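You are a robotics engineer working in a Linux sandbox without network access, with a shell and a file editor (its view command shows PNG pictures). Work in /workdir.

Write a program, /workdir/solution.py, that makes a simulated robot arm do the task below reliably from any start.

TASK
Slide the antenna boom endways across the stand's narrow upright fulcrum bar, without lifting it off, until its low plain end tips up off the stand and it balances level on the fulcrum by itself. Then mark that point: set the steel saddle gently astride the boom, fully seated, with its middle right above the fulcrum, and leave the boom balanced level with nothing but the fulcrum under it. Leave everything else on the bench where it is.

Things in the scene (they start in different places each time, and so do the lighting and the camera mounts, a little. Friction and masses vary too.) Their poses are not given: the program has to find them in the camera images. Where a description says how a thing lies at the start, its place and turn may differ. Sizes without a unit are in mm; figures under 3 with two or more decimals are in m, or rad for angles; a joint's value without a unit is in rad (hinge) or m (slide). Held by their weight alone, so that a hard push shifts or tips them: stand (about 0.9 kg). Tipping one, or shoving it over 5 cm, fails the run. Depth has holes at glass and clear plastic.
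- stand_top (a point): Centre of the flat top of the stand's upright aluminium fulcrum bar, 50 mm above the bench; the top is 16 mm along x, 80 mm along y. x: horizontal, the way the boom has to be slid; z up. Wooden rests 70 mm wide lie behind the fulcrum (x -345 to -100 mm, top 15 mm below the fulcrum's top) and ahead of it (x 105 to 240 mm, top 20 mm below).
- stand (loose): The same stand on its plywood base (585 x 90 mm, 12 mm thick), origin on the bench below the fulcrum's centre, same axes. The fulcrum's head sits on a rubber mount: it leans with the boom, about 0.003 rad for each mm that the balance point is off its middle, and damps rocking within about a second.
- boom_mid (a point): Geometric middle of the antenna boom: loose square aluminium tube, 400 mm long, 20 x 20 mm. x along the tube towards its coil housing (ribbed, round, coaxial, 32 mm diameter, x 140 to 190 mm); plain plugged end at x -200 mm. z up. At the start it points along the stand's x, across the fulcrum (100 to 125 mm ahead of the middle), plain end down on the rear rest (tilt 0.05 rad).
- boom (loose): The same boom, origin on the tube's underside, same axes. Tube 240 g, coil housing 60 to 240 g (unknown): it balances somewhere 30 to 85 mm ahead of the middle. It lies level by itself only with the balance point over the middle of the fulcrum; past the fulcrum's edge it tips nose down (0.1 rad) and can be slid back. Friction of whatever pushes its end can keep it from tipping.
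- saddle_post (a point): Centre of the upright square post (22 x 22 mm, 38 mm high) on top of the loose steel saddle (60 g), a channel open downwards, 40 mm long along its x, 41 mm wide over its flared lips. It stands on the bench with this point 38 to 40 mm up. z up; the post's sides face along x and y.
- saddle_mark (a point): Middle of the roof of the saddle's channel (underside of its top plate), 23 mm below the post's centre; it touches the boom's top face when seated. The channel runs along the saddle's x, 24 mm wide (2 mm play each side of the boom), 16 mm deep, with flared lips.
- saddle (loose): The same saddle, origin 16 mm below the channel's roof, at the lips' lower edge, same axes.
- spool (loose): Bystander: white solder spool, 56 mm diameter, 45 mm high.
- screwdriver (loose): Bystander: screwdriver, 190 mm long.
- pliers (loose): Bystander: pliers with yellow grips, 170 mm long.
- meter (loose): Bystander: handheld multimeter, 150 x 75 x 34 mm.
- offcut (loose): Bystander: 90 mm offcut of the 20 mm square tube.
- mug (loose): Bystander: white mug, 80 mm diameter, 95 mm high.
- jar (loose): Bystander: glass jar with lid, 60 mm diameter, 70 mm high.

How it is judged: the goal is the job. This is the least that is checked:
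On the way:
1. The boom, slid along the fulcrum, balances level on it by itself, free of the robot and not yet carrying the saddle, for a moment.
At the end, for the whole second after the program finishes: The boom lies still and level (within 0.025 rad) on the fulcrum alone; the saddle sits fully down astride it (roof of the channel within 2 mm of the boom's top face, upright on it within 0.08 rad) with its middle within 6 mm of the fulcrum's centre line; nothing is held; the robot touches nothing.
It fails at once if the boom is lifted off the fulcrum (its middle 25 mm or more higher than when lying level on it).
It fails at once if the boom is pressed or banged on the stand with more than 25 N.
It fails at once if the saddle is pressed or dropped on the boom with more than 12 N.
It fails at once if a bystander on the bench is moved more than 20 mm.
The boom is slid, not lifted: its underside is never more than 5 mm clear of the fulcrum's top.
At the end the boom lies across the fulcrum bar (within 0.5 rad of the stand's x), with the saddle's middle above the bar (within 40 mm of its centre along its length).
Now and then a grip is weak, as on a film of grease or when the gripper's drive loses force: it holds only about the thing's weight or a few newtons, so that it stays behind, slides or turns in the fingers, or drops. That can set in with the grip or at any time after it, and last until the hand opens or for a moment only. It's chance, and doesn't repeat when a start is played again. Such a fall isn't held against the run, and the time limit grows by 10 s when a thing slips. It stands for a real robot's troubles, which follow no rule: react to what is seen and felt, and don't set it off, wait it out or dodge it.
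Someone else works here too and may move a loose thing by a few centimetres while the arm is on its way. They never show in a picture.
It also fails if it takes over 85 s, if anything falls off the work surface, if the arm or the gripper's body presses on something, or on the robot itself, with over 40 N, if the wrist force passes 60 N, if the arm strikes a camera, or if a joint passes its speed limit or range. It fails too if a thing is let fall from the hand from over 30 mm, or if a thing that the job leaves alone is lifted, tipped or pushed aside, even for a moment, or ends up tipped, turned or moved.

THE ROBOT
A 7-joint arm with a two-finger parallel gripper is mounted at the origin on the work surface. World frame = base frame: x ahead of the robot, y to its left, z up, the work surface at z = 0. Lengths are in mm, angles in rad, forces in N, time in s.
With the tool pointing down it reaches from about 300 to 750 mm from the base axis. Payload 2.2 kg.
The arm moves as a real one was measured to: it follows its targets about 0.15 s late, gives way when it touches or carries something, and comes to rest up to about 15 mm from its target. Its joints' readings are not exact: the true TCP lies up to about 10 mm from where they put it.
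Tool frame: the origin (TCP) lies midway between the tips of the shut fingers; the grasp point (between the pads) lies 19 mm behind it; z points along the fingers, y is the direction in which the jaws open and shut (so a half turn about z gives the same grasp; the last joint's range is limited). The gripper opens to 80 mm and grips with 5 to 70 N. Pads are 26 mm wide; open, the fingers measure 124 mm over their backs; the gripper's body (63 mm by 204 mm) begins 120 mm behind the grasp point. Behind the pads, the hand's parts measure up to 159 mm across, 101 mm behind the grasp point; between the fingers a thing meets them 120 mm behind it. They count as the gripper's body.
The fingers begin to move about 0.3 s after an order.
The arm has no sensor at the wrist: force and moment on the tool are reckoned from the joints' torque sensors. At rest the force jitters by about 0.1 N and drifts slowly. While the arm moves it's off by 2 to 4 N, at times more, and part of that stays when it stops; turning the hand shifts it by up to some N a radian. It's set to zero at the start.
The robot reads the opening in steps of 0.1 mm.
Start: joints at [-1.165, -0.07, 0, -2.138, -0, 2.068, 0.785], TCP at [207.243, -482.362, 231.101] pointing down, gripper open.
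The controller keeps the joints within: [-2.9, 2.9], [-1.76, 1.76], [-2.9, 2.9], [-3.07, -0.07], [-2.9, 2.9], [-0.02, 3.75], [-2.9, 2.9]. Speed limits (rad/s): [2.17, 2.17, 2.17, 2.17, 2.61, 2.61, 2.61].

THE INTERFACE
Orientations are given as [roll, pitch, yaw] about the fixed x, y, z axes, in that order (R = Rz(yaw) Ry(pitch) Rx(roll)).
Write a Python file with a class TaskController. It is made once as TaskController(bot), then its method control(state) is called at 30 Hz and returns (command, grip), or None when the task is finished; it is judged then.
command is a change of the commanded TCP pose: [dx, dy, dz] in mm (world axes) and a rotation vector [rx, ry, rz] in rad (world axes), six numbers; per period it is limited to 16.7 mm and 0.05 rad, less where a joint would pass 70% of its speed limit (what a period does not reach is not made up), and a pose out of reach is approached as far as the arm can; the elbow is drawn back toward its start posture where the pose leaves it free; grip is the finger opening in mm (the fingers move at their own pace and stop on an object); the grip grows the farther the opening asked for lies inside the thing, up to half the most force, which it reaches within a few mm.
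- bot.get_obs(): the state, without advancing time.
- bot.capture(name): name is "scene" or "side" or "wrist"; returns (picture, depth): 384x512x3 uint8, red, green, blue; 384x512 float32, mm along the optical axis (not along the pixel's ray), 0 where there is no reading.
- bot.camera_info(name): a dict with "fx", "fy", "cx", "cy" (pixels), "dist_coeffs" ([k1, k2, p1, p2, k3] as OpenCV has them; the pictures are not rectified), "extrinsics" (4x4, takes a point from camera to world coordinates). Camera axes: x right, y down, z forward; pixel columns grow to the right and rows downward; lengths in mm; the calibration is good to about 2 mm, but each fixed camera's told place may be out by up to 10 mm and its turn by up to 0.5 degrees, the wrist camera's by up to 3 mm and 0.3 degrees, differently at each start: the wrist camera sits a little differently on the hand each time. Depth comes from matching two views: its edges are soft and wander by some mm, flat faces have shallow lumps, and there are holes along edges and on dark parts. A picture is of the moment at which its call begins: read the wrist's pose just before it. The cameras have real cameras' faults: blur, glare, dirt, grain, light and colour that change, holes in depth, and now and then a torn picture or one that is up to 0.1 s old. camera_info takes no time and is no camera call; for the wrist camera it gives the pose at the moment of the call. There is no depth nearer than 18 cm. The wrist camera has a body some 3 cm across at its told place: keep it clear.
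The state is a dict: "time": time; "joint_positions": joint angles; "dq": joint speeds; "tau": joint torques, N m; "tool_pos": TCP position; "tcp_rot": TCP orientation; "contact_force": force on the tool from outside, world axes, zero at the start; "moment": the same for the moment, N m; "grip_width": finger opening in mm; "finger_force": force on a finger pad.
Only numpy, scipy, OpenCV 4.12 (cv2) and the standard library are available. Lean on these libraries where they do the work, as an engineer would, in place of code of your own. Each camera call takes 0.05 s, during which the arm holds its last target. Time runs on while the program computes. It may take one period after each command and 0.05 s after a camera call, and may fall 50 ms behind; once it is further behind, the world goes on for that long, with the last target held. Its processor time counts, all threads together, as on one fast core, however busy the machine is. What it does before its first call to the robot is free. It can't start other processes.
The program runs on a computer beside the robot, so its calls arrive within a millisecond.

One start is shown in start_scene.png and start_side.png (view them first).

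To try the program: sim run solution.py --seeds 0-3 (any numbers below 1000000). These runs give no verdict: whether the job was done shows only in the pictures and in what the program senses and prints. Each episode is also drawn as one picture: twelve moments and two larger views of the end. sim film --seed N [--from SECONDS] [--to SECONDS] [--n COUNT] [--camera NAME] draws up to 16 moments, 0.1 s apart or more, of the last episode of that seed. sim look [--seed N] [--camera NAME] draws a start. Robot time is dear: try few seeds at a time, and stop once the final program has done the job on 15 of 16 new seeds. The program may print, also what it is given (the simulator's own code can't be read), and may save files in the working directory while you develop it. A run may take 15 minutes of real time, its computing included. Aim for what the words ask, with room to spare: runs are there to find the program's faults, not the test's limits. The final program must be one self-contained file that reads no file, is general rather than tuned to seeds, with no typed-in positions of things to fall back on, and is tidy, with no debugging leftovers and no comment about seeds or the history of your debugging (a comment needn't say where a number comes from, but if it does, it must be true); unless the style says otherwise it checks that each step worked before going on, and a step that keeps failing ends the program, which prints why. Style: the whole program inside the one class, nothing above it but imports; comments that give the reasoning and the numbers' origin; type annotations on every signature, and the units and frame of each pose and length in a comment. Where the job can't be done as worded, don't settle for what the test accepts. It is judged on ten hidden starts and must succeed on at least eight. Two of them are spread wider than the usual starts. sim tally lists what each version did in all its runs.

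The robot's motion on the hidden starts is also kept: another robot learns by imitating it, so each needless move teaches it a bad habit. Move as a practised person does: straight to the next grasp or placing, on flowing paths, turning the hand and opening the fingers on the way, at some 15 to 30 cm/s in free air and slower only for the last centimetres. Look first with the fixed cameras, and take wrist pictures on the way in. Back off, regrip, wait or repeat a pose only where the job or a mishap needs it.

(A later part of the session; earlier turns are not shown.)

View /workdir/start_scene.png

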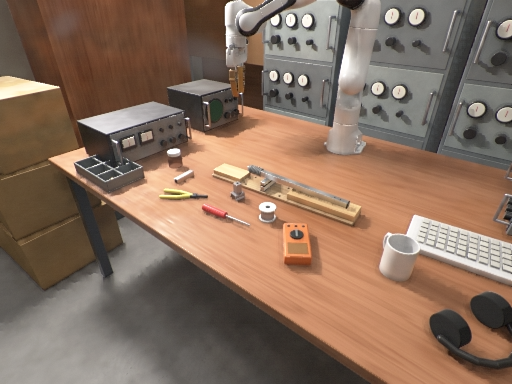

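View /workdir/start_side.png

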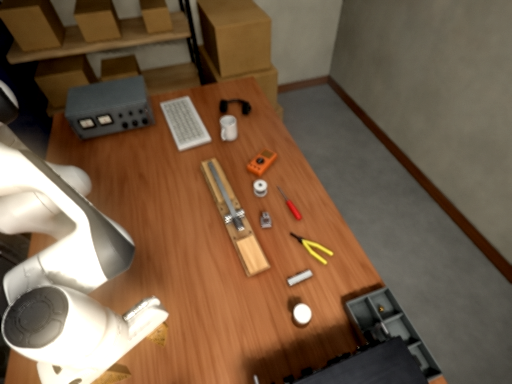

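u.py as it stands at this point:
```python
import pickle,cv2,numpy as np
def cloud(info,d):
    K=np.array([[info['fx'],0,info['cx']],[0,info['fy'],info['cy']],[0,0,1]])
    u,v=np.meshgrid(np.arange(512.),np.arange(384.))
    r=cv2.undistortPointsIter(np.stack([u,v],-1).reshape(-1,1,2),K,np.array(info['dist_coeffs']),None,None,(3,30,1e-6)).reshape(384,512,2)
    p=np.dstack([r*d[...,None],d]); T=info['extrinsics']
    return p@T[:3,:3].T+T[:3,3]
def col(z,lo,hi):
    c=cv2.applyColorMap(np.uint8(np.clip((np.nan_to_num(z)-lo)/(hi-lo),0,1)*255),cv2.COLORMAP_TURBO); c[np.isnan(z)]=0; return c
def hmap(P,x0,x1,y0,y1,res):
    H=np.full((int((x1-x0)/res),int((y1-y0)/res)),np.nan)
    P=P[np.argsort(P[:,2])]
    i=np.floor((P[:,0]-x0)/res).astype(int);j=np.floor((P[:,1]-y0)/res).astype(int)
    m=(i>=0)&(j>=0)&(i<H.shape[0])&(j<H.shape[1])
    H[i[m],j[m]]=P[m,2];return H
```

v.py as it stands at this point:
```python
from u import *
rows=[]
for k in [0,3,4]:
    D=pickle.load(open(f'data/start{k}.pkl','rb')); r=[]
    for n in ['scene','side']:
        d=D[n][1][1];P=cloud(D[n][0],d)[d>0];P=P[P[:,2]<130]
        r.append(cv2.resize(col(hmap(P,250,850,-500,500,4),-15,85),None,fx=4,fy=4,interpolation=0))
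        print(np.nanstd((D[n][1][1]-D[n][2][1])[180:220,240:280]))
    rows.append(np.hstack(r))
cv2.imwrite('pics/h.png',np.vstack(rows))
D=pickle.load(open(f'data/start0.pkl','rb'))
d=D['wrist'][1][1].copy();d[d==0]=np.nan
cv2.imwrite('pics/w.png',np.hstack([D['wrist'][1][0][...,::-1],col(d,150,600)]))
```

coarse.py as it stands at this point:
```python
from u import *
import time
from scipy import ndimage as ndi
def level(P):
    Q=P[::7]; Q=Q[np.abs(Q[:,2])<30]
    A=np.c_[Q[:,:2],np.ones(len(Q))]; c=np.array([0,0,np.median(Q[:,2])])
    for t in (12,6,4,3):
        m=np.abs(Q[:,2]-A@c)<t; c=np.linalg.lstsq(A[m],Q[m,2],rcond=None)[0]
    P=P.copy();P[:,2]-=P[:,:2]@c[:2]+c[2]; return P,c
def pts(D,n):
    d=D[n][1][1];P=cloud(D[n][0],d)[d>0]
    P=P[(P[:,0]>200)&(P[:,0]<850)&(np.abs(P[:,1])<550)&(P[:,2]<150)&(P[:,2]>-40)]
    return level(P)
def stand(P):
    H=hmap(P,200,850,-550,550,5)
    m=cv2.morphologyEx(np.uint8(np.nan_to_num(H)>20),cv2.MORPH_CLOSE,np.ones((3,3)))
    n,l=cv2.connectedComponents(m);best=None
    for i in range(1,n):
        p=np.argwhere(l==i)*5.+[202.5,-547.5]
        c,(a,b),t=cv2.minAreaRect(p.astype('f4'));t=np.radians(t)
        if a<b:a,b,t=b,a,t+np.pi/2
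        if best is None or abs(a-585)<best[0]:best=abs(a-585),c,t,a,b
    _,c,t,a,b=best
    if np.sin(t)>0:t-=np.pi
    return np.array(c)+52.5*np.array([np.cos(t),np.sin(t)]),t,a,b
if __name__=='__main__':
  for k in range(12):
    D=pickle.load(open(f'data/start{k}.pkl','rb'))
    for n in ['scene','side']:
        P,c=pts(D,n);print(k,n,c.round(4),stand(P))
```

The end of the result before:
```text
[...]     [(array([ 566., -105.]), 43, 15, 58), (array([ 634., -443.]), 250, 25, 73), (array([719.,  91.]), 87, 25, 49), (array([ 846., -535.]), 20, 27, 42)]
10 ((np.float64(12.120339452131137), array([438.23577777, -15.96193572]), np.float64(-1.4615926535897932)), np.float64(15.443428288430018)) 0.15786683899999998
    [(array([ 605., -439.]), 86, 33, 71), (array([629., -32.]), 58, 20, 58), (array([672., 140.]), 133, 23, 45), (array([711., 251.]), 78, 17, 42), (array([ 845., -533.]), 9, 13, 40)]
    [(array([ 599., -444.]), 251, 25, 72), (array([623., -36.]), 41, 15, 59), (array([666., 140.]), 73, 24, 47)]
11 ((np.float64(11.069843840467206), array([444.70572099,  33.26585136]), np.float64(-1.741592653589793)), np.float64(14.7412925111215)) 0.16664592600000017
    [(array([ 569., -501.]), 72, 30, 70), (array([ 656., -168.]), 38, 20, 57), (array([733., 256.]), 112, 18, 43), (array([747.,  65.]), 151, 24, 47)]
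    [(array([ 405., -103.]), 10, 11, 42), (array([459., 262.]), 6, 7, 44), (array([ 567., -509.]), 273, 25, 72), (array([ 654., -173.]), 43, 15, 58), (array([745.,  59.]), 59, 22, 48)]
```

```bash
cd /workdir; python3 - <<'E'
import re
src=''.join(open(f).read().split("if __name__")[0] for f in ['u.py','coarse.py','coarse2.py'])
src=re.sub(r'from (u|coarse) import \*\n','',src)
open('lib.txt','w').write(src)
E
cat > ex1.txt <<'E'
from scipy.spatial.transform import Rotation as Rot
class TaskController:
    def __init__(s,bot):
        s.bot=bot;s.g=s.run();s.log=[];s.shots=[];s.grip=80;s.cmd=None
    def control(s,st):
        s.st=st
        if s.cmd is None: s.cmd=np.array([207.243,-482.362,231.101]);s.yaw=-1.165
        s.log.append((st,s.cmd.copy(),s.yaw,s.grip))
        r=next(s.g,None)
        if r is None: pickle.dump((s.log,s.shots),open(f'data/ex_{s.name}.pkl','wb'))
        return r
    def move(s,p,yaw,T):
        p0=s.cmd.copy();y0=s.yaw;n=int(T*30)
        for i in range(1,n+1):
            u=i/n;u=u**3*(10-15*u+6*u*u)
            q=p0+(np.array(p)-p0)*u;y=y0+(yaw-y0)*u
            c=[*(q-s.cmd),0,0,y-s.yaw];s.cmd=q;s.yaw=y
            yield c,s.grip
    def wait(s,T): yield from s.move(s.cmd,s.yaw,T)
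    def shot(s,n):
        o=s.bot.get_obs();s.shots.append((n,o,s.bot.camera_info('wrist'),*s.bot.capture('wrist')))
        print(n,round(o['time'],2),(o['tool_pos']-s.cmd).round(1),(o['tcp_rot']-[0,0,s.yaw]).round(3),o['contact_force'].round(1))
    def run(s):
        D={n:[s.bot.camera_info(n),s.bot.capture(n)] for n in ['scene','side']}
        Ps=[pts(D,n)[0] for n in D];(_,c,t),_=stand2(Ps)
        sd=[a[0] for a in saddle2(Ps[1],0) if 53<a[3]<65 and a[2]<20][0]
        s.name=int(c[0]);print(s.name,c,t,sd);s.shots.append((c,t,sd))
        e=np.array([np.cos(t),np.sin(t)]);y=t+np.pi
        s.grip=50
        yield from s.move([*(c-100*e),200],y,4);yield from s.wait(1);s.shot('high')
        yield from s.move([*(c-250*e),130],y,1.5);yield from s.wait(1);s.shot('mid')
        yield from s.move([*(c-250*e),85],y,1);yield from s.wait(1);s.shot('low')
        for d in (14,3,-3):
            yield from s.move(s.cmd+[*(d*e),0],y,.6);yield from s.wait(.8)
        yield from s.move([*(c),130],y,1.5);yield from s.wait(1);s.shot('ful130')
        yield from s.move([*(c),95],y,1);yield from s.wait(1);s.shot('ful95')
        yield from s.move([*sd,130],y,1.5);yield from s.wait(1);s.shot('sad130')
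        s.grip=22
        yield from s.move([*sd,85],y,1);yield from s.wait(1);s.shot('sad85')
E
cat lib.txt ex1.txt > ex1.py; sim run ex1.py --seeds 0-1; ls pics
```

```text
seed 0: stopped at 0.10 s: the program stopped with an error, or used up its computing time (0.1 s)
  peaks (forces smoothed over 0.04 s; joint_speed as a share of its limit): {'wrist_N': 0.03, 'joint_speed': 0.0}
  printed:
    Traceback (most recent call last):
      File "/workdir/ex1.py", line 81, in control
        r=next(s.g,None)
      File "/workdir/ex1.py", line 98, in run
        sd=[a[0] for a in saddle2(Ps[1],0) if 53<a[3]<65 and a[2]<20][0]
           ~~~~~~~~~~~~~~~~~~~~~~~~~~~~~~~~~~~~~~~~~~~~~~~~~~~~~~~~~~^^^
    IndexError: list index out of range
seed 1: ran (24.66 s, 0.21 s of it while the program computed)
  peaks (forces smoothed over 0.04 s; joint_speed as a share of its limit): {'wrist_N': 1.74, 'joint_speed': 0.4}
  printed:
    563 [563.37457788  15.97809821] -1.381592653589793 [ 643. -297.]
    high 5.31 [-1.6  2.  -2.9] [ 3.131 -0.008 -0.019] [-4.   6.5 -0.2]
    mid 7.86 [-6.5 -2.2 -1.8] [-3.126e+00 -2.000e-03  1.600e-02] [-2.7  6.   0.7]
    low 9.91 [-2.9 -1.8 -1.9] [-3.122  0.005  0.016] [-3.9  6.5  1.1]
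    ful130 16.66 [ 3.4 -1.5 -5.7] [ 3.127  0.015 -0.01 ] [-4.5  5.9 -0.1]
    ful95 18.71 [-4.2 -0.8 -1.5] [-3.119  0.005 -0.01 ] [-3.1  6.6  0.7]
    sad130 21.26 [ 1.   0.7 -3.4] [ 3.128  0.009 -0.012] [-2.4  4.6 -0.2]
    sad85 23.31 [-4.1  3.8 -2.6] [-3.128e+00 -1.700e-02 -3.000e-03] [-2.8  6.3  1.5]
seed 1 drawn, picture: /workdir/pics/film_14_1.png
2 run
all_scene.png
all_side.png
film_14_1.png
h.png
w.png
```

```bash
cd /workdir; cat > v.py <<'E'
from u import *
log,sh=pickle.load(open('data/ex_563.pkl','rb'))
r=[]
for n,o,i,im,d in sh[1:]:
    z=cloud(i,d)[...,2];z[d==0]=np.nan
    r.append(np.hstack([im[...,::-1],col(z,-15,85)]))
r.append(r[0]*0)
cv2.imwrite('pics/w.png',np.vstack([np.hstack(r[i:i+2]) for i in range(0,8,2)]))
np.set_printoptions(suppress=True,linewidth=200)
from scipy.spatial.transform import Rotation as R
for st,c,y,g in log[::3]:
    e=(R.from_euler('xyz',st['tcp_rot'])*R.from_euler('xyz',[np.pi,0,y]).inv()).as_rotvec()
    if st['time']<19:print(round(st['time'],2),c.round(1),st['tool_pos'].round(1),e.round(3),st['contact_force'].round(1),st['grip_width'])
E
python3 v.py
```

View /workdir/pics/w.png

View /workdir/pics/film_14_1.png

```text
0.0 [ 207.2 -482.4  231.1] [ 207.2 -482.2  229.5] [0.003 0.001 0.   ] [0. 0. 0.] 80.514
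0.41 [ 207.3 -482.3  231.1] [ 207.2 -482.2  229.5] [ 0.003  0.001 -0.   ] [-0.  0. -0.] 80.514
0.51 [ 207.6 -481.7  231.1] [ 207.2 -482.2  229.5] [ 0.003  0.001 -0.003] [0.  0.1 0.1] 80.514
0.61 [ 208.5 -480.1  231. ] [ 207.2 -482.2  229.5] [ 0.003  0.001 -0.011] [-0.   0.  -0.1] 80.514
0.71 [ 210.1 -477.3  230.8] [ 207.2 -482.2  229.5] [ 0.003  0.001 -0.025] [-0.4 -0.1 -0.1] 74.34
0.81 [ 212.7 -472.8  230.6] [ 208.3 -481.4  229.2] [ 0.003  0.002 -0.044] [-1.   0.   0.1] 64.764
0.91 [ 216.2 -466.5  230.3] [ 211.2 -479.   228.1] [ 0.005  0.003 -0.062] [-0.4  1.   0.7] 54.809999999999995
1.01 [ 220.9 -458.2  229.8] [ 215.4 -474.6  226.3] [ 0.009  0.005 -0.08 ] [-1.  -0.   0.5] 50.652
1.11 [ 226.8 -447.8  229.3] [ 220.2 -467.8  225.2] [ 0.011  0.007 -0.098] [ 0.3 -0.4 -0.4] 50.022
1.21 [ 233.9 -435.3  228.6] [ 225.8 -458.6  224.7] [ 0.013  0.01  -0.117] [0.2 0.2 0.8] 50.022
1.31 [ 242.2 -420.6  227.9] [ 232.3 -446.8  224.6] [ 0.014  0.013 -0.135] [0.  1.1 1.2] 50.022
1.41 [ 251.6 -403.8  227. ] [ 239.9 -432.6  224.3] [ 0.015  0.017 -0.154] [ 0.5 -0.5  0.2] 50.022
1.51 [ 262.3 -385.1  226. ] [ 248.5 -416.1  223.7] [ 0.015  0.022 -0.171] [0.5 0.3 0.1] 50.022
1.61 [ 273.9 -364.4  225. ] [ 258.1 -397.8  222.9] [ 0.015  0.027 -0.187] [ 1.2  1.1 -0.5] 50.022
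1.71 [ 286.6 -342.1  223.8] [ 269.3 -377.2  222. ] [ 0.015  0.03  -0.203] [ 0.9  0.4 -0. ] 50.022
1.81 [ 300.1 -318.2  222.5] [ 281.6 -354.7  221.1] [ 0.016  0.033 -0.217] [-0.   1.7 -0.6] 50.022
1.91 [ 314.3 -293.   221.2] [ 294.7 -330.4  220.1] [ 0.015  0.034 -0.229] [1.6 0.7 0.7] 50.022
2.01 [ 329.2 -266.7  219.9] [ 308.3 -304.8  219.1] [ 0.014  0.036 -0.24 ] [1.6 2.4 0.2] 50.022
2.11 [ 344.5 -239.6  218.4] [ 322.5 -278.1  218.1] [ 0.012  0.037 -0.249] [2.  2.1 0.3] 50.022
2.21 [ 360.1 -212.   217. ] [ 337.3 -250.8  217. ] [ 0.009  0.036 -0.255] [ 2.3  3.  -0.2] 50.022
2.31 [ 375.9 -184.1  215.6] [ 352.4 -222.9  215.8] [ 0.005  0.035 -0.259] [ 0.7  3.5 -0.4] 50.022
2.41 [ 391.7 -156.2  214.1] [ 367.6 -194.9  214.6] [ 0.002  0.032 -0.261] [ 0.8  5.4 -0.3] 50.022
2.51 [ 407.3 -128.5  212.7] [ 382.5 -166.7  213.8] [-0.002  0.028 -0.26 ] [ 0.1  5.1 -0.9] 50.022
2.61 [ 422.6 -101.4  211.2] [ 396.3 -138.8  213.5] [-0.008  0.022 -0.257] [ 0.6  5.  -0.2] 50.022
2.71 [437.5 -75.2 209.9] [ 409.1 -111.5  211.9] [-0.013  0.014 -0.252] [0.2 6.4 0. ] 50.022
2.81 [451.7 -50.  208.6] [422.1 -85.2 210.4] [-0.016  0.007 -0.244] [0.3 5.6 0.2] 50.022
2.91 [465.2 -26.1 207.3] [436.1 -59.5 209.6] [-0.015  0.001 -0.235] [-1.   5.8 -0.3] 50.022
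3.01 [477.9  -3.7 206.1] [450.  -34.6 208.8] [-0.01  -0.002 -0.225] [-1.2  6.3  0.9] 50.022
3.11 [489.6  16.9 205.1] [463.2 -10.6 207.5] [-0.002 -0.003 -0.213] [-0.9  5.9 -0.7] 50.022
3.21 [500.2  35.7 204.1] [475.3  11.8 206.1] [ 0.006 -0.001 -0.199] [-0.3  5.6  0.3] 50.022
3.31 [509.6  52.4 203.2] [486.3  31.3 204.7] [ 0.008  0.    -0.183] [-2.4  6.4  0.1] 50.022
3.41 [517.9  67.1 202.5] [496.5  48.6 203.5] [ 0.009  0.001 -0.165] [-1.6  6.2  0.8] 50.022
3.51 [525.   79.6 201.8] [505.9  63.9 202.3] [ 0.01   0.    -0.147] [-1.4  7.4 -0.8] 50.022
3.61 [530.9  90.  201.3] [514.3  77.1 201.2] [ 0.01  -0.001 -0.128] [-1.7  6.6 -0.6] 50.022
3.71 [535.6  98.3 200.8] [521.6  88.3 200.2] [ 0.011 -0.002 -0.109] [-2.1  6.8 -1.1] 50.022
3.81 [539.2 104.6 200.5] [527.8  97.7 199.3] [ 0.011 -0.003 -0.09 ] [-3.4  7.4 -0.9] 50.022
3.91 [541.7 109.1 200.3] [532.7 105.2 198.6] [ 0.012 -0.005 -0.072] [-3.   6.2  1. ] 50.022
4.01 [543.3 112.  200.1] [536.6 110.8 198. ] [ 0.012 -0.006 -0.056] [-3.6  6.3  0. ] 50.022
4.11 [544.2 113.5 200. ] [539.4 114.2 197.7] [ 0.013 -0.007 -0.043] [-2.5  7.1 -1.2] 50.022
4.21 [544.5 114.1 200. ] [541.2 116.  197.4] [ 0.013 -0.008 -0.032] [-3.   5.9 -0.9] 50.022
4.31 [544.6 114.2 200. ] [542.2 116.8 197.3] [ 0.013 -0.008 -0.025] [-3.4  6.3 -0.5] 50.022
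4.41 [544.6 114.2 200. ] [542.6 116.9 197.2] [ 0.013 -0.008 -0.022] [-4.1  6.4 -0.8] 50.022
4.51 [544.6 114.2 200. ] [542.7 116.8 197.3] [ 0.012 -0.008 -0.02 ] [-4.1  5.9 -0.9] 50.022
4.61 [544.6 114.2 200. ] [542.8 116.6 197.3] [ 0.012 -0.009 -0.02 ] [-4.2  6.1 -1. ] 50.022
4.71 [544.6 114.2 200. ] [542.8 116.6 197.2] [ 0.012 -0.009 -0.02 ] [-4.2  6.1 -1. ] 50.022
4.81 [544.6 114.2 200. ] [542.8 116.5 197.2] [ 0.011 -0.009 -0.019] [-4.1  6.3 -0.7] 50.022
4.91 [544.6 114.2 200. ] [542.9 116.5 197.2] [ 0.011 -0.009 -0.019] [-4.2  6.1 -0.6] 50.022
5.01 [544.6 114.2 200. ] [542.9 116.4 197.2] [ 0.011 -0.009 -0.019] [-4.2  6.1 -0.6] 50.022
5.11 [544.6 114.2 200. ] [542.9 116.3 197.2] [ 0.01  -0.009 -0.019] [-4.1  6.1 -0.4] 50.022
5.21 [544.6 114.2 200. ] [543.  116.3 197.1] [ 0.01  -0.009 -0.019] [-4.   6.2 -0.2] 50.022
5.31 [544.6 114.2 200. ] [543.  116.2 197.1] [ 0.01  -0.009 -0.019] [-4.   6.5 -0.2] 50.022
5.46 [544.5 114.6 199.8] [543.  116.2 197.1] [ 0.009 -0.009 -0.018] [-4.1  6.3 -0.1] 50.022
5.56 [544.  117.  198.7] [543.  116.2 197.1] [ 0.009 -0.009 -0.018] [-4.   6.2  0. ] 50.022
5.66 [542.9 122.7 195.9] [542.8 117.2 196.9] [ 0.009 -0.009 -0.016] [-4.3  5.8  0.2] 50.022
5.76 [541.1 132.1 191.5] [541.6 120.9 195.8] [ 0.009 -0.007 -0.01 ] [-3.1  4.7  1.2] 50.022
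5.86 [538.6 145.1 185.3] [539.2 128.4 192.8] [ 0.008 -0.001  0.004] [-3.1  4.2  0.6] 50.022
5.96 [535.6 161.  177.8] [535.1 139.4 187.9] [0.008 0.008 0.015] [-3.7  5.3  0.5] 50.022
6.06 [532.2 178.7 169.4] [530.3 154.  181.3] [0.008 0.018 0.019] [-1.6  5.2  0.6] 50.022
6.16 [528.7 197.  160.6] [526.5 172.  173.5] [0.009 0.021 0.02 ] [-3.6  5.5 -0. ] 50.022
6.26 [525.3 214.8 152.2] [522.5 191.3 164.5] [0.011 0.023 0.021] [-3.5  6.5  0.5] 50.022
6.36 [522.3 230.6 144.7] [518.4 209.7 155.2] [0.011 0.024 0.021] [-3.3  5.9  0.2] 50.022
6.46 [519.8 243.6 138.5] [514.5 226.  146.4] [0.01  0.023 0.021] [-2.3  6.1 -0.2] 50.022
6.56 [518.  253.  134.1] [510.9 239.5 139. ] [0.009 0.022 0.02 ] [-1.7  7.4 -0.4] 50.022
6.66 [516.9 258.7 131.3] [508.5 249.9 133.6] [0.008 0.021 0.02 ] [-2.6  6.9  0.6] 50.022
6.76 [516.4 261.1 130.2] [507.4 257.1 130.4] [0.008 0.02  0.019] [-3.   5.6  0.5] 50.022
6.86 [516.4 261.5 130. ] [507.2 261.  128.8] [0.009 0.02  0.019] [-2.3  7.   0.2] 50.022
6.96 [516.4 261.5 130. ] [507.7 261.7 128.4] [0.008 0.02  0.018] [-2.   6.8  0.5] 50.022
7.06 [516.4 261.5 130. ] [508.6 260.8 128.5] [0.008 0.019 0.016] [-1.6  6.   0.3] 50.022
7.16 [516.4 261.5 130. ] [509.1 260.2 128.6] [0.007 0.019 0.016] [-2.4  6.   0.1] 50.022
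7.26 [516.4 261.5 130. ] [509.2 260.2 128.5] [0.005 0.018 0.016] [-2.6  6.   0.3] 50.022
7.36 [516.4 261.5 130. ] [509.2 260.2 128.4] [0.004 0.018 0.016] [-2.8  5.9  0.5] 50.022
7.46 [516.4 261.5 130. ] [509.3 260.  128.4] [0.003 0.017 0.016] [-3.1  5.9  0.4] 50.022
7.56 [516.4 261.5 130. ] [509.5 259.8 128.3] [0.002 0.017 0.016] [-3.2  6.   0.6] 50.022
7.66 [516.4 261.5 130. ] [509.6 259.6 128.3] [0.001 0.016 0.016] [-3.1  6.   0.5] 50.022
7.76 [516.4 261.5 130. ] [509.7 259.4 128.2] [0.    0.016 0.016] [-2.7  6.1  0.7] 50.022
7.86 [516.4 261.5 130. ] [509.9 259.3 128.2] [-0.001  0.015  0.016] [-2.7  6.   0.7] 50.022
8.01 [516.4 261.5 129.6] [510.  259.1 128.2] [-0.002  0.015  0.016] [-2.5  5.9  0.9] 50.022
8.11 [516.4 261.5 127.4] [510.1 258.9 128.1] [-0.002  0.015  0.016] [-2.5  5.9  1. ] 50.022
8.21 [516.4 261.5 122.7] [510.1 258.7 127.8] [-0.003  0.015  0.016] [-2.5  6.2  1.4] 50.022
8.31 [516.4 261.5 115.7] [510.2 258.7 125.7] [-0.004  0.016  0.016] [-2.9  5.5  1.8] 50.022
8.41 [516.4 261.5 107.5] [510.6 259.1 120.6] [-0.004  0.017  0.016] [-3.1  6.5  1.4] 50.022
8.51 [516.4 261.5  99.3] [511.1 259.6 112.4] [-0.004  0.02   0.016] [-3.   6.1  1.5] 50.022
8.61 [516.4 261.5  92.3] [511.3 259.9 102.7] [-0.004  0.022  0.016] [-3.3  6.9  0.9] 50.022
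8.71 [516.4 261.5  87.6] [511.4 260.1  93.9] [-0.004  0.023  0.016] [-3.1  5.9  0.6] 50.022
8.81 [516.4 261.5  85.4] [511.7 260.4  87.5] [-0.003  0.023  0.015] [-3.1  6.8  0.7] 50.022
8.91 [516.4 261.5  85. ] [512.2 260.6  84.1] [-0.003  0.023  0.015] [-3.6  6.1  1. ] 50.022
9.01 [516.4 261.5  85. ] [512.5 260.6  83.3] [-0.004  0.022  0.015] [-3.6  6.3  0.8] 50.022
9.11 [516.4 261.5  85. ] [512.8 260.7  83.3] [-0.004  0.021  0.016] [-3.5  6.   0.9] 50.022
9.21 [516.4 261.5  85. ] [512.9 260.6  83.3] [-0.005  0.02   0.016] [-3.5  6.1  1.1] 50.022
9.31 [516.4 261.5  85. ] [513.  260.4  83.3] [-0.005  0.02   0.016] [-3.6  6.5  0.9] 50.022
9.41 [516.4 261.5  85. ] [513.1 260.3  83.2] [-0.006  0.02   0.016] [-3.6  6.5  1. ] 50.022
9.51 [516.4 261.5  85. ] [513.2 260.2  83.2] [-0.007  0.019  0.016] [-3.4  6.3  0.9] 50.022
9.61 [516.4 261.5  85. ] [513.2 260.   83.2] [-0.007  0.019  0.016] [-3.5  6.5  1.1] 50.022
9.71 [516.4 261.5  85. ] [513.3 259.9  83.1] [-0.008  0.019  0.016] [-3.3  6.6  1.2] 50.022
9.81 [516.4 261.5  85. ] [513.4 259.8  83.1] [-0.009  0.018  0.016] [-3.7  6.5  1.3] 50.022
9.91 [516.4 261.5  85. ] [513.5 259.7  83.1] [-0.009  0.018  0.016] [-3.9  6.5  1.1] 50.022
10.06 [516.4 261.   85. ] [513.5 259.5  83.1] [-0.01   0.018  0.016] [-3.8  6.4  0.9] 50.022
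10.16 [516.9 258.6  85. ] [513.6 259.3  83. ] [-0.01   0.017  0.016] [-3.7  6.3  1.1] 50.022
10.26 [517.7 254.6  85. ] [514.2 258.2  83. ] [-0.011  0.017  0.014] [-3.6  6.6  0.6] 50.022
10.36 [518.4 250.7  85. ] [515.6 255.2  82.9] [-0.012  0.017  0.009] [-3.   6.6  0.4] 50.022
10.46 [518.9 248.3  85. ] [517.1 251.   82.5] [-0.015  0.017  0.002] [-2.3  6.9  1. ] 50.022
10.56 [519.  247.8  85. ] [518.  247.5  81.9] [-0.016  0.017 -0.003] [-2.5  7.2  0.3] 50.022
10.66 [519.  247.8  85. ] [518.4 246.2  81.6] [-0.017  0.017 -0.005] [-2.2  7.   0.1] 50.022
10.76 [519.  247.8  85. ] [518.4 246.2  81.6] [-0.017  0.017 -0.005] [-2.3  7.  -0.1] 50.022
10.86 [519.  247.8  85. ] [518.4 246.2  81.6] [-0.017  0.017 -0.005] [-2.   7.2  0.1] 50.022
10.96 [519.  247.8  85. ] [518.4 246.2  81.6] [-0.017  0.017 -0.005] [-2.   7.2  0. ] 50.022
11.06 [519.  247.8  85. ] [518.4 246.2  81.6] [-0.017  0.017 -0.005] [-2.   7.2  0. ] 50.022
11.16 [519.  247.8  85. ] [518.4 246.2  81.5] [-0.017  0.017 -0.005] [-2.   7.2 -0. ] 50.022
11.26 [519.  247.8  85. ] [518.4 246.2  81.6] [-0.017  0.017 -0.005] [-2.   7.1  0.1] 50.022
11.36 [519.  247.8  85. ] [518.5 246.2  81.6] [-0.017  0.017 -0.005] [-1.9  7.   0.1] 50.022
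11.46 [519.  247.7  85. ] [518.5 246.1  81.6] [-0.018  0.017 -0.005] [-2.   7.   0.2] 50.022
11.56 [519.1 247.1  85. ] [518.5 246.   81.5] [-0.018  0.017 -0.005] [-1.9  7.   0.1] 50.022
11.66 [519.3 246.3  85. ] [518.6 245.8  81.5] [-0.018  0.016 -0.006] [-1.9  6.8  0.1] 50.022
11.76 [519.4 245.4  85. ] [518.9 245.1  81.5] [-0.019  0.016 -0.007] [-2.   7.  -0.5] 50.022
11.86 [519.5 244.9  85. ] [519.2 244.1  81.3] [-0.019  0.016 -0.008] [-2.4  6.1 -0.2] 50.022
11.96 [519.6 244.8  85. ] [519.4 243.3  81.2] [-0.019  0.016 -0.009] [-2.1  6.1 -0.2] 50.022
12.06 [519.6 244.8  85. ] [519.6 242.9  81.1] [-0.02   0.016 -0.01 ] [-2.2  5.8 -0.1] 50.022
12.16 [519.6 244.8  85. ] [519.6 243.   81.1] [-0.02   0.016 -0.009] [-2.   5.8 -0.2] 50.022
12.26 [519.6 244.8  85. ] [519.5 243.1  81.1] [-0.02   0.016 -0.009] [-2.3  5.9 -0.1] 50.022
12.36 [519.6 244.8  85. ] [519.5 243.1  81.1] [-0.02   0.016 -0.009] [-2.2  5.9 -0.1] 50.022
12.46 [519.6 244.8  85. ] [519.5 243.1  81.1] [-0.02   0.016 -0.009] [-2.4  5.8  0.1] 50.022
12.56 [519.6 244.8  85. ] [519.6 243.   81.1] [-0.02   0.016 -0.009] [-2.2  5.9  0.2] 50.022
12.66 [519.6 244.8  85. ] [519.5 243.   81.1] [-0.02   0.016 -0.009] [-2.4  5.9  0.2] 50.022
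12.76 [519.6 244.8  85. ] [519.5 243.   81.1] [-0.02   0.016 -0.009] [-2.4  6.   0.3] 50.022
12.86 [519.5 244.9  85. ] [519.6 243.   81.1] [-0.02   0.016 -0.009] [-2.5  5.9  0.3] 50.022
12.96 [519.4 245.4  85. ] [519.5 243.1  81.1] [-0.02   0.016 -0.009] [-2.3  5.9  0.3] 50.022
13.06 [519.3 246.3  85. ] [519.4 243.3  81.1] [-0.02   0.016 -0.009] [-2.4  5.7  0.4] 50.022
13.16 [519.1 247.1  85. ] [519.2 244.   81.1] [-0.02   0.016 -0.008] [-2.7  5.3  0.3] 50.022
13.26 [519.  247.7  85. ] [518.8 244.9  81.2] [-0.019  0.016 -0.007] [-2.5  5.8  0.4] 50.022
13.36 [519.  247.8  85. ] [518.5 245.7  81.1] [-0.019  0.016 -0.006] [-2.2  5.6  0.8] 50.022
13.46 [519.  247.8  85. ] [518.4 246.   81.2] [-0.019  0.016 -0.005] [-2.1  5.7  0.9] 50.022
13.56 [519.  247.8  85. ] [518.4 245.9  81.1] [-0.019  0.016 -0.005] [-2.1  5.7  0.8] 50.022
13.66 [519.  247.8  85. ] [518.5 245.7  81.2] [-0.019  0.016 -0.006] [-2.1  5.6  0.7] 50.022
13.76 [519.  247.8  85. ] [518.5 245.7  81.1] [-0.019  0.016 -0.006] [-2.2  5.8  0.7] 50.022
13.86 [519.  247.8  85. ] [518.5 245.7  81.1] [-0.019  0.016 -0.006] [-2.1  5.9  0.4] 50.022
13.96 [519.  247.8  85. ] [518.5 245.8  81.2] [-0.019  0.016 -0.006] [-2.2  5.8  0.4] 50.022
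14.06 [519.  247.8  85. ] [518.5 245.8  81.2] [-0.019  0.016 -0.006] [-2.1  5.9  0.4] 50.022
14.16 [519.  247.8  85. ] [518.5 245.7  81.1] [-0.019  0.016 -0.006] [-2.2  5.9  0.5] 50.022
14.26 [519.1 247.1  85.1] [518.5 245.7  81.2] [-0.019  0.016 -0.006] [-2.2  5.8  0.5] 50.022
14.36 [519.8 243.3  85.9] [518.6 245.6  81.2] [-0.019  0.016 -0.007] [-2.5  6.1  0.4] 50.022
14.46 [521.6 234.3  87.6] [519.3 244.   81.1] [-0.02   0.015 -0.008] [-3.3  7.  -0.4] 50.022
14.56 [524.4 219.5  90.5] [521.7 238.5  81.5] [-0.022  0.014 -0.009] [-2.9  8.4 -0.3] 50.022
14.66 [528.3 199.1  94.4] [525.5 227.   83. ] [-0.024  0.013 -0.009] [-3.5  8.3 -0.6] 50.022
14.76 [533.1 174.2  99.3] [530.8 208.5  86. ] [-0.024  0.01  -0.011] [-3.4  8.  -0.7] 50.022
14.86 [538.4 146.3 104.7] [537.3 183.7  90.7] [-0.024  0.006 -0.013] [-3.4  8.  -0.8] 50.022
14.96 [543.9 117.4 110.3] [544.3 154.9  96.4] [-0.022  0.001 -0.015] [-2.9  6.4  0.1] 50.022
15.06 [549.3  89.6 115.7] [551.  124.7 102.5] [-0.02  -0.006 -0.016] [-3.   7.1 -0.5] 50.022
15.16 [554.1  64.6 120.6] [557.1  95.3 108.5] [-0.019 -0.013 -0.017] [-3.3  6.7 -0.8] 50.022
15.26 [558.   44.2 124.5] [561.3  68.3 113.7] [-0.018 -0.016 -0.017] [-2.   6.6 -1.3] 50.022
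15.36 [560.8  29.4 127.4] [563.6  45.5 117.7] [-0.018 -0.017 -0.017] [-1.6  5.3  0.8] 50.022
15.46 [562.5  20.4 129.1] [564.9  28.7 120.6] [-0.017 -0.018 -0.016] [-2.3  4.7  0.3] 50.022
15.56 [563.3  16.6 129.9] [566.   18.3 122.8] [-0.016 -0.019 -0.014] [-3.   5.3 -0.7] 50.022
15.66 [563.4  16.  130. ] [566.9  13.6 124.2] [-0.016 -0.019 -0.013] [-3.4  5.6 -1. ] 50.022
15.76 [563.4  16.  130. ] [567.1  12.8 124.6] [-0.016 -0.018 -0.012] [-3.7  6.7 -0.7] 50.022
15.86 [563.4  16.  130. ] [567.   13.1 124.6] [-0.016 -0.018 -0.011] [-4.2  6.5 -0.9] 50.022
15.96 [563.4  16.  130. ] [566.9  13.5 124.6] [-0.016 -0.018 -0.011] [-4.3  6.4 -0.9] 50.022
16.06 [563.4  16.  130. ] [566.9  13.9 124.6] [-0.016 -0.018 -0.01 ] [-4.5  5.9 -0.6] 50.022
16.16 [563.4  16.  130. ] [566.9  14.1 124.5] [-0.015 -0.018 -0.01 ] [-4.3  5.8 -0.5] 50.022
16.26 [563.4  16.  130. ] [566.9  14.1 124.5] [-0.014 -0.018 -0.01 ] [-4.5  5.8 -0.4] 50.022
16.36 [563.4  16.  130. ] [566.8  14.1 124.5] [-0.014 -0.018 -0.01 ] [-4.4  5.7 -0.4] 50.022
16.46 [563.4  16.  130. ] [566.8  14.2 124.4] [-0.013 -0.017 -0.01 ] [-4.4  5.6 -0.3] 50.022
16.56 [563.4  16.  130. ] [566.8  14.4 124.4] [-0.013 -0.017 -0.01 ] [-4.4  5.7 -0.4] 50.022
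16.66 [563.4  16.  130. ] [566.8  14.5 124.3] [-0.012 -0.017 -0.01 ] [-4.5  5.9 -0.1] 50.022
16.81 [563.4  16.  129.7] [566.8  14.6 124.3] [-0.011 -0.017 -0.01 ] [-4.7  5.7 -0. ] 50.022
16.91 [563.4  16.  128. ] [566.8  14.7 124.3] [-0.011 -0.017 -0.01 ] [-4.7  5.6 -0.2] 50.022
17.01 [563.4  16.  124.3] [566.7  14.8 124.2] [-0.011 -0.017 -0.01 ] [-4.8  5.6  0. ] 50.022
17.11 [563.4  16.  118.9] [566.7  15.  124. ] [-0.01  -0.017 -0.01 ] [-4.7  5.7  0.5] 50.022
17.21 [563.4  16.  112.5] [565.6  14.9 121.7] [-0.01  -0.012 -0.01 ] [-4.  7.  1.] 50.022
17.31 [563.4  16.  106.1] [563.   14.8 116. ] [-0.011 -0.002 -0.01 ] [-2.7  5.8  0.4] 50.022
17.41 [563.4  16.  100.7] [559.9  14.6 108.9] [-0.012  0.011 -0.01 ] [-2.7  5.8  0.4] 50.022
17.51 [563.4  16.   97. ] [558.3  14.5 102.4] [-0.012  0.019 -0.01 ] [-2.5  5.7  0.1] 50.022
17.61 [563.4  16.   95.3] [558.3  14.4  97.4] [-0.013  0.022 -0.01 ] [-2.8  6.5  0.4] 50.022
17.71 [563.4  16.   95. ] [558.7  14.4  94.4] [-0.013  0.022 -0.01 ] [-3.1  6.9 -0.4] 50.022
17.81 [563.4  16.   95. ] [559.   14.5  93.6] [-0.012  0.022 -0.01 ] [-3.   7.3  0.4] 50.022
17.91 [563.4  16.   95. ] [559.1  14.6  93.6] [-0.012  0.021 -0.01 ] [-2.9  7.4  0.8] 50.022
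18.01 [563.4  16.   95. ] [559.2  14.6  93.6] [-0.011  0.021 -0.01 ] [-3.1  7.4  0.6] 50.022
18.11 [563.4  16.   95. ] [559.2  14.7  93.6] [-0.011  0.021 -0.01 ] [-3.1  7.3  0.7] 50.022
18.21 [563.4  16.   95. ] [559.2  14.8  93.6] [-0.011  0.021 -0.01 ] [-3.1  7.   0.6] 50.022
18.31 [563.4  16.   95. ] [559.2  14.9  93.6] [-0.01   0.021 -0.01 ] [-3.   6.8  0.7] 50.022
18.41 [563.4  16.   95. ] [559.2  15.   93.6] [-0.01   0.021 -0.01 ] [-3.1  6.8  0.9] 50.022
18.51 [563.4  16.   95. ] [559.2  15.1  93.6] [-0.009  0.021 -0.01 ] [-3.3  6.8  0.8] 50.022
18.61 [563.4  16.   95. ] [559.2  15.1  93.5] [-0.009  0.021 -0.01 ] [-3.2  6.8  0.7] 50.022
18.71 [563.4  16.   95. ] [559.2  15.2  93.5] [-0.009  0.021 -0.01 ] [-3.1  6.6  0.7] 50.022
18.86 [563.6  15.1  95.1] [559.2  15.2  93.5] [-0.008  0.021 -0.01 ] [-3.   6.5  0.7] 50.022
18.96 [564.9  10.   95.7] [559.2  15.1  93.5] [-0.008  0.021 -0.011] [-2.9  6.5  0.8] 50.022
```

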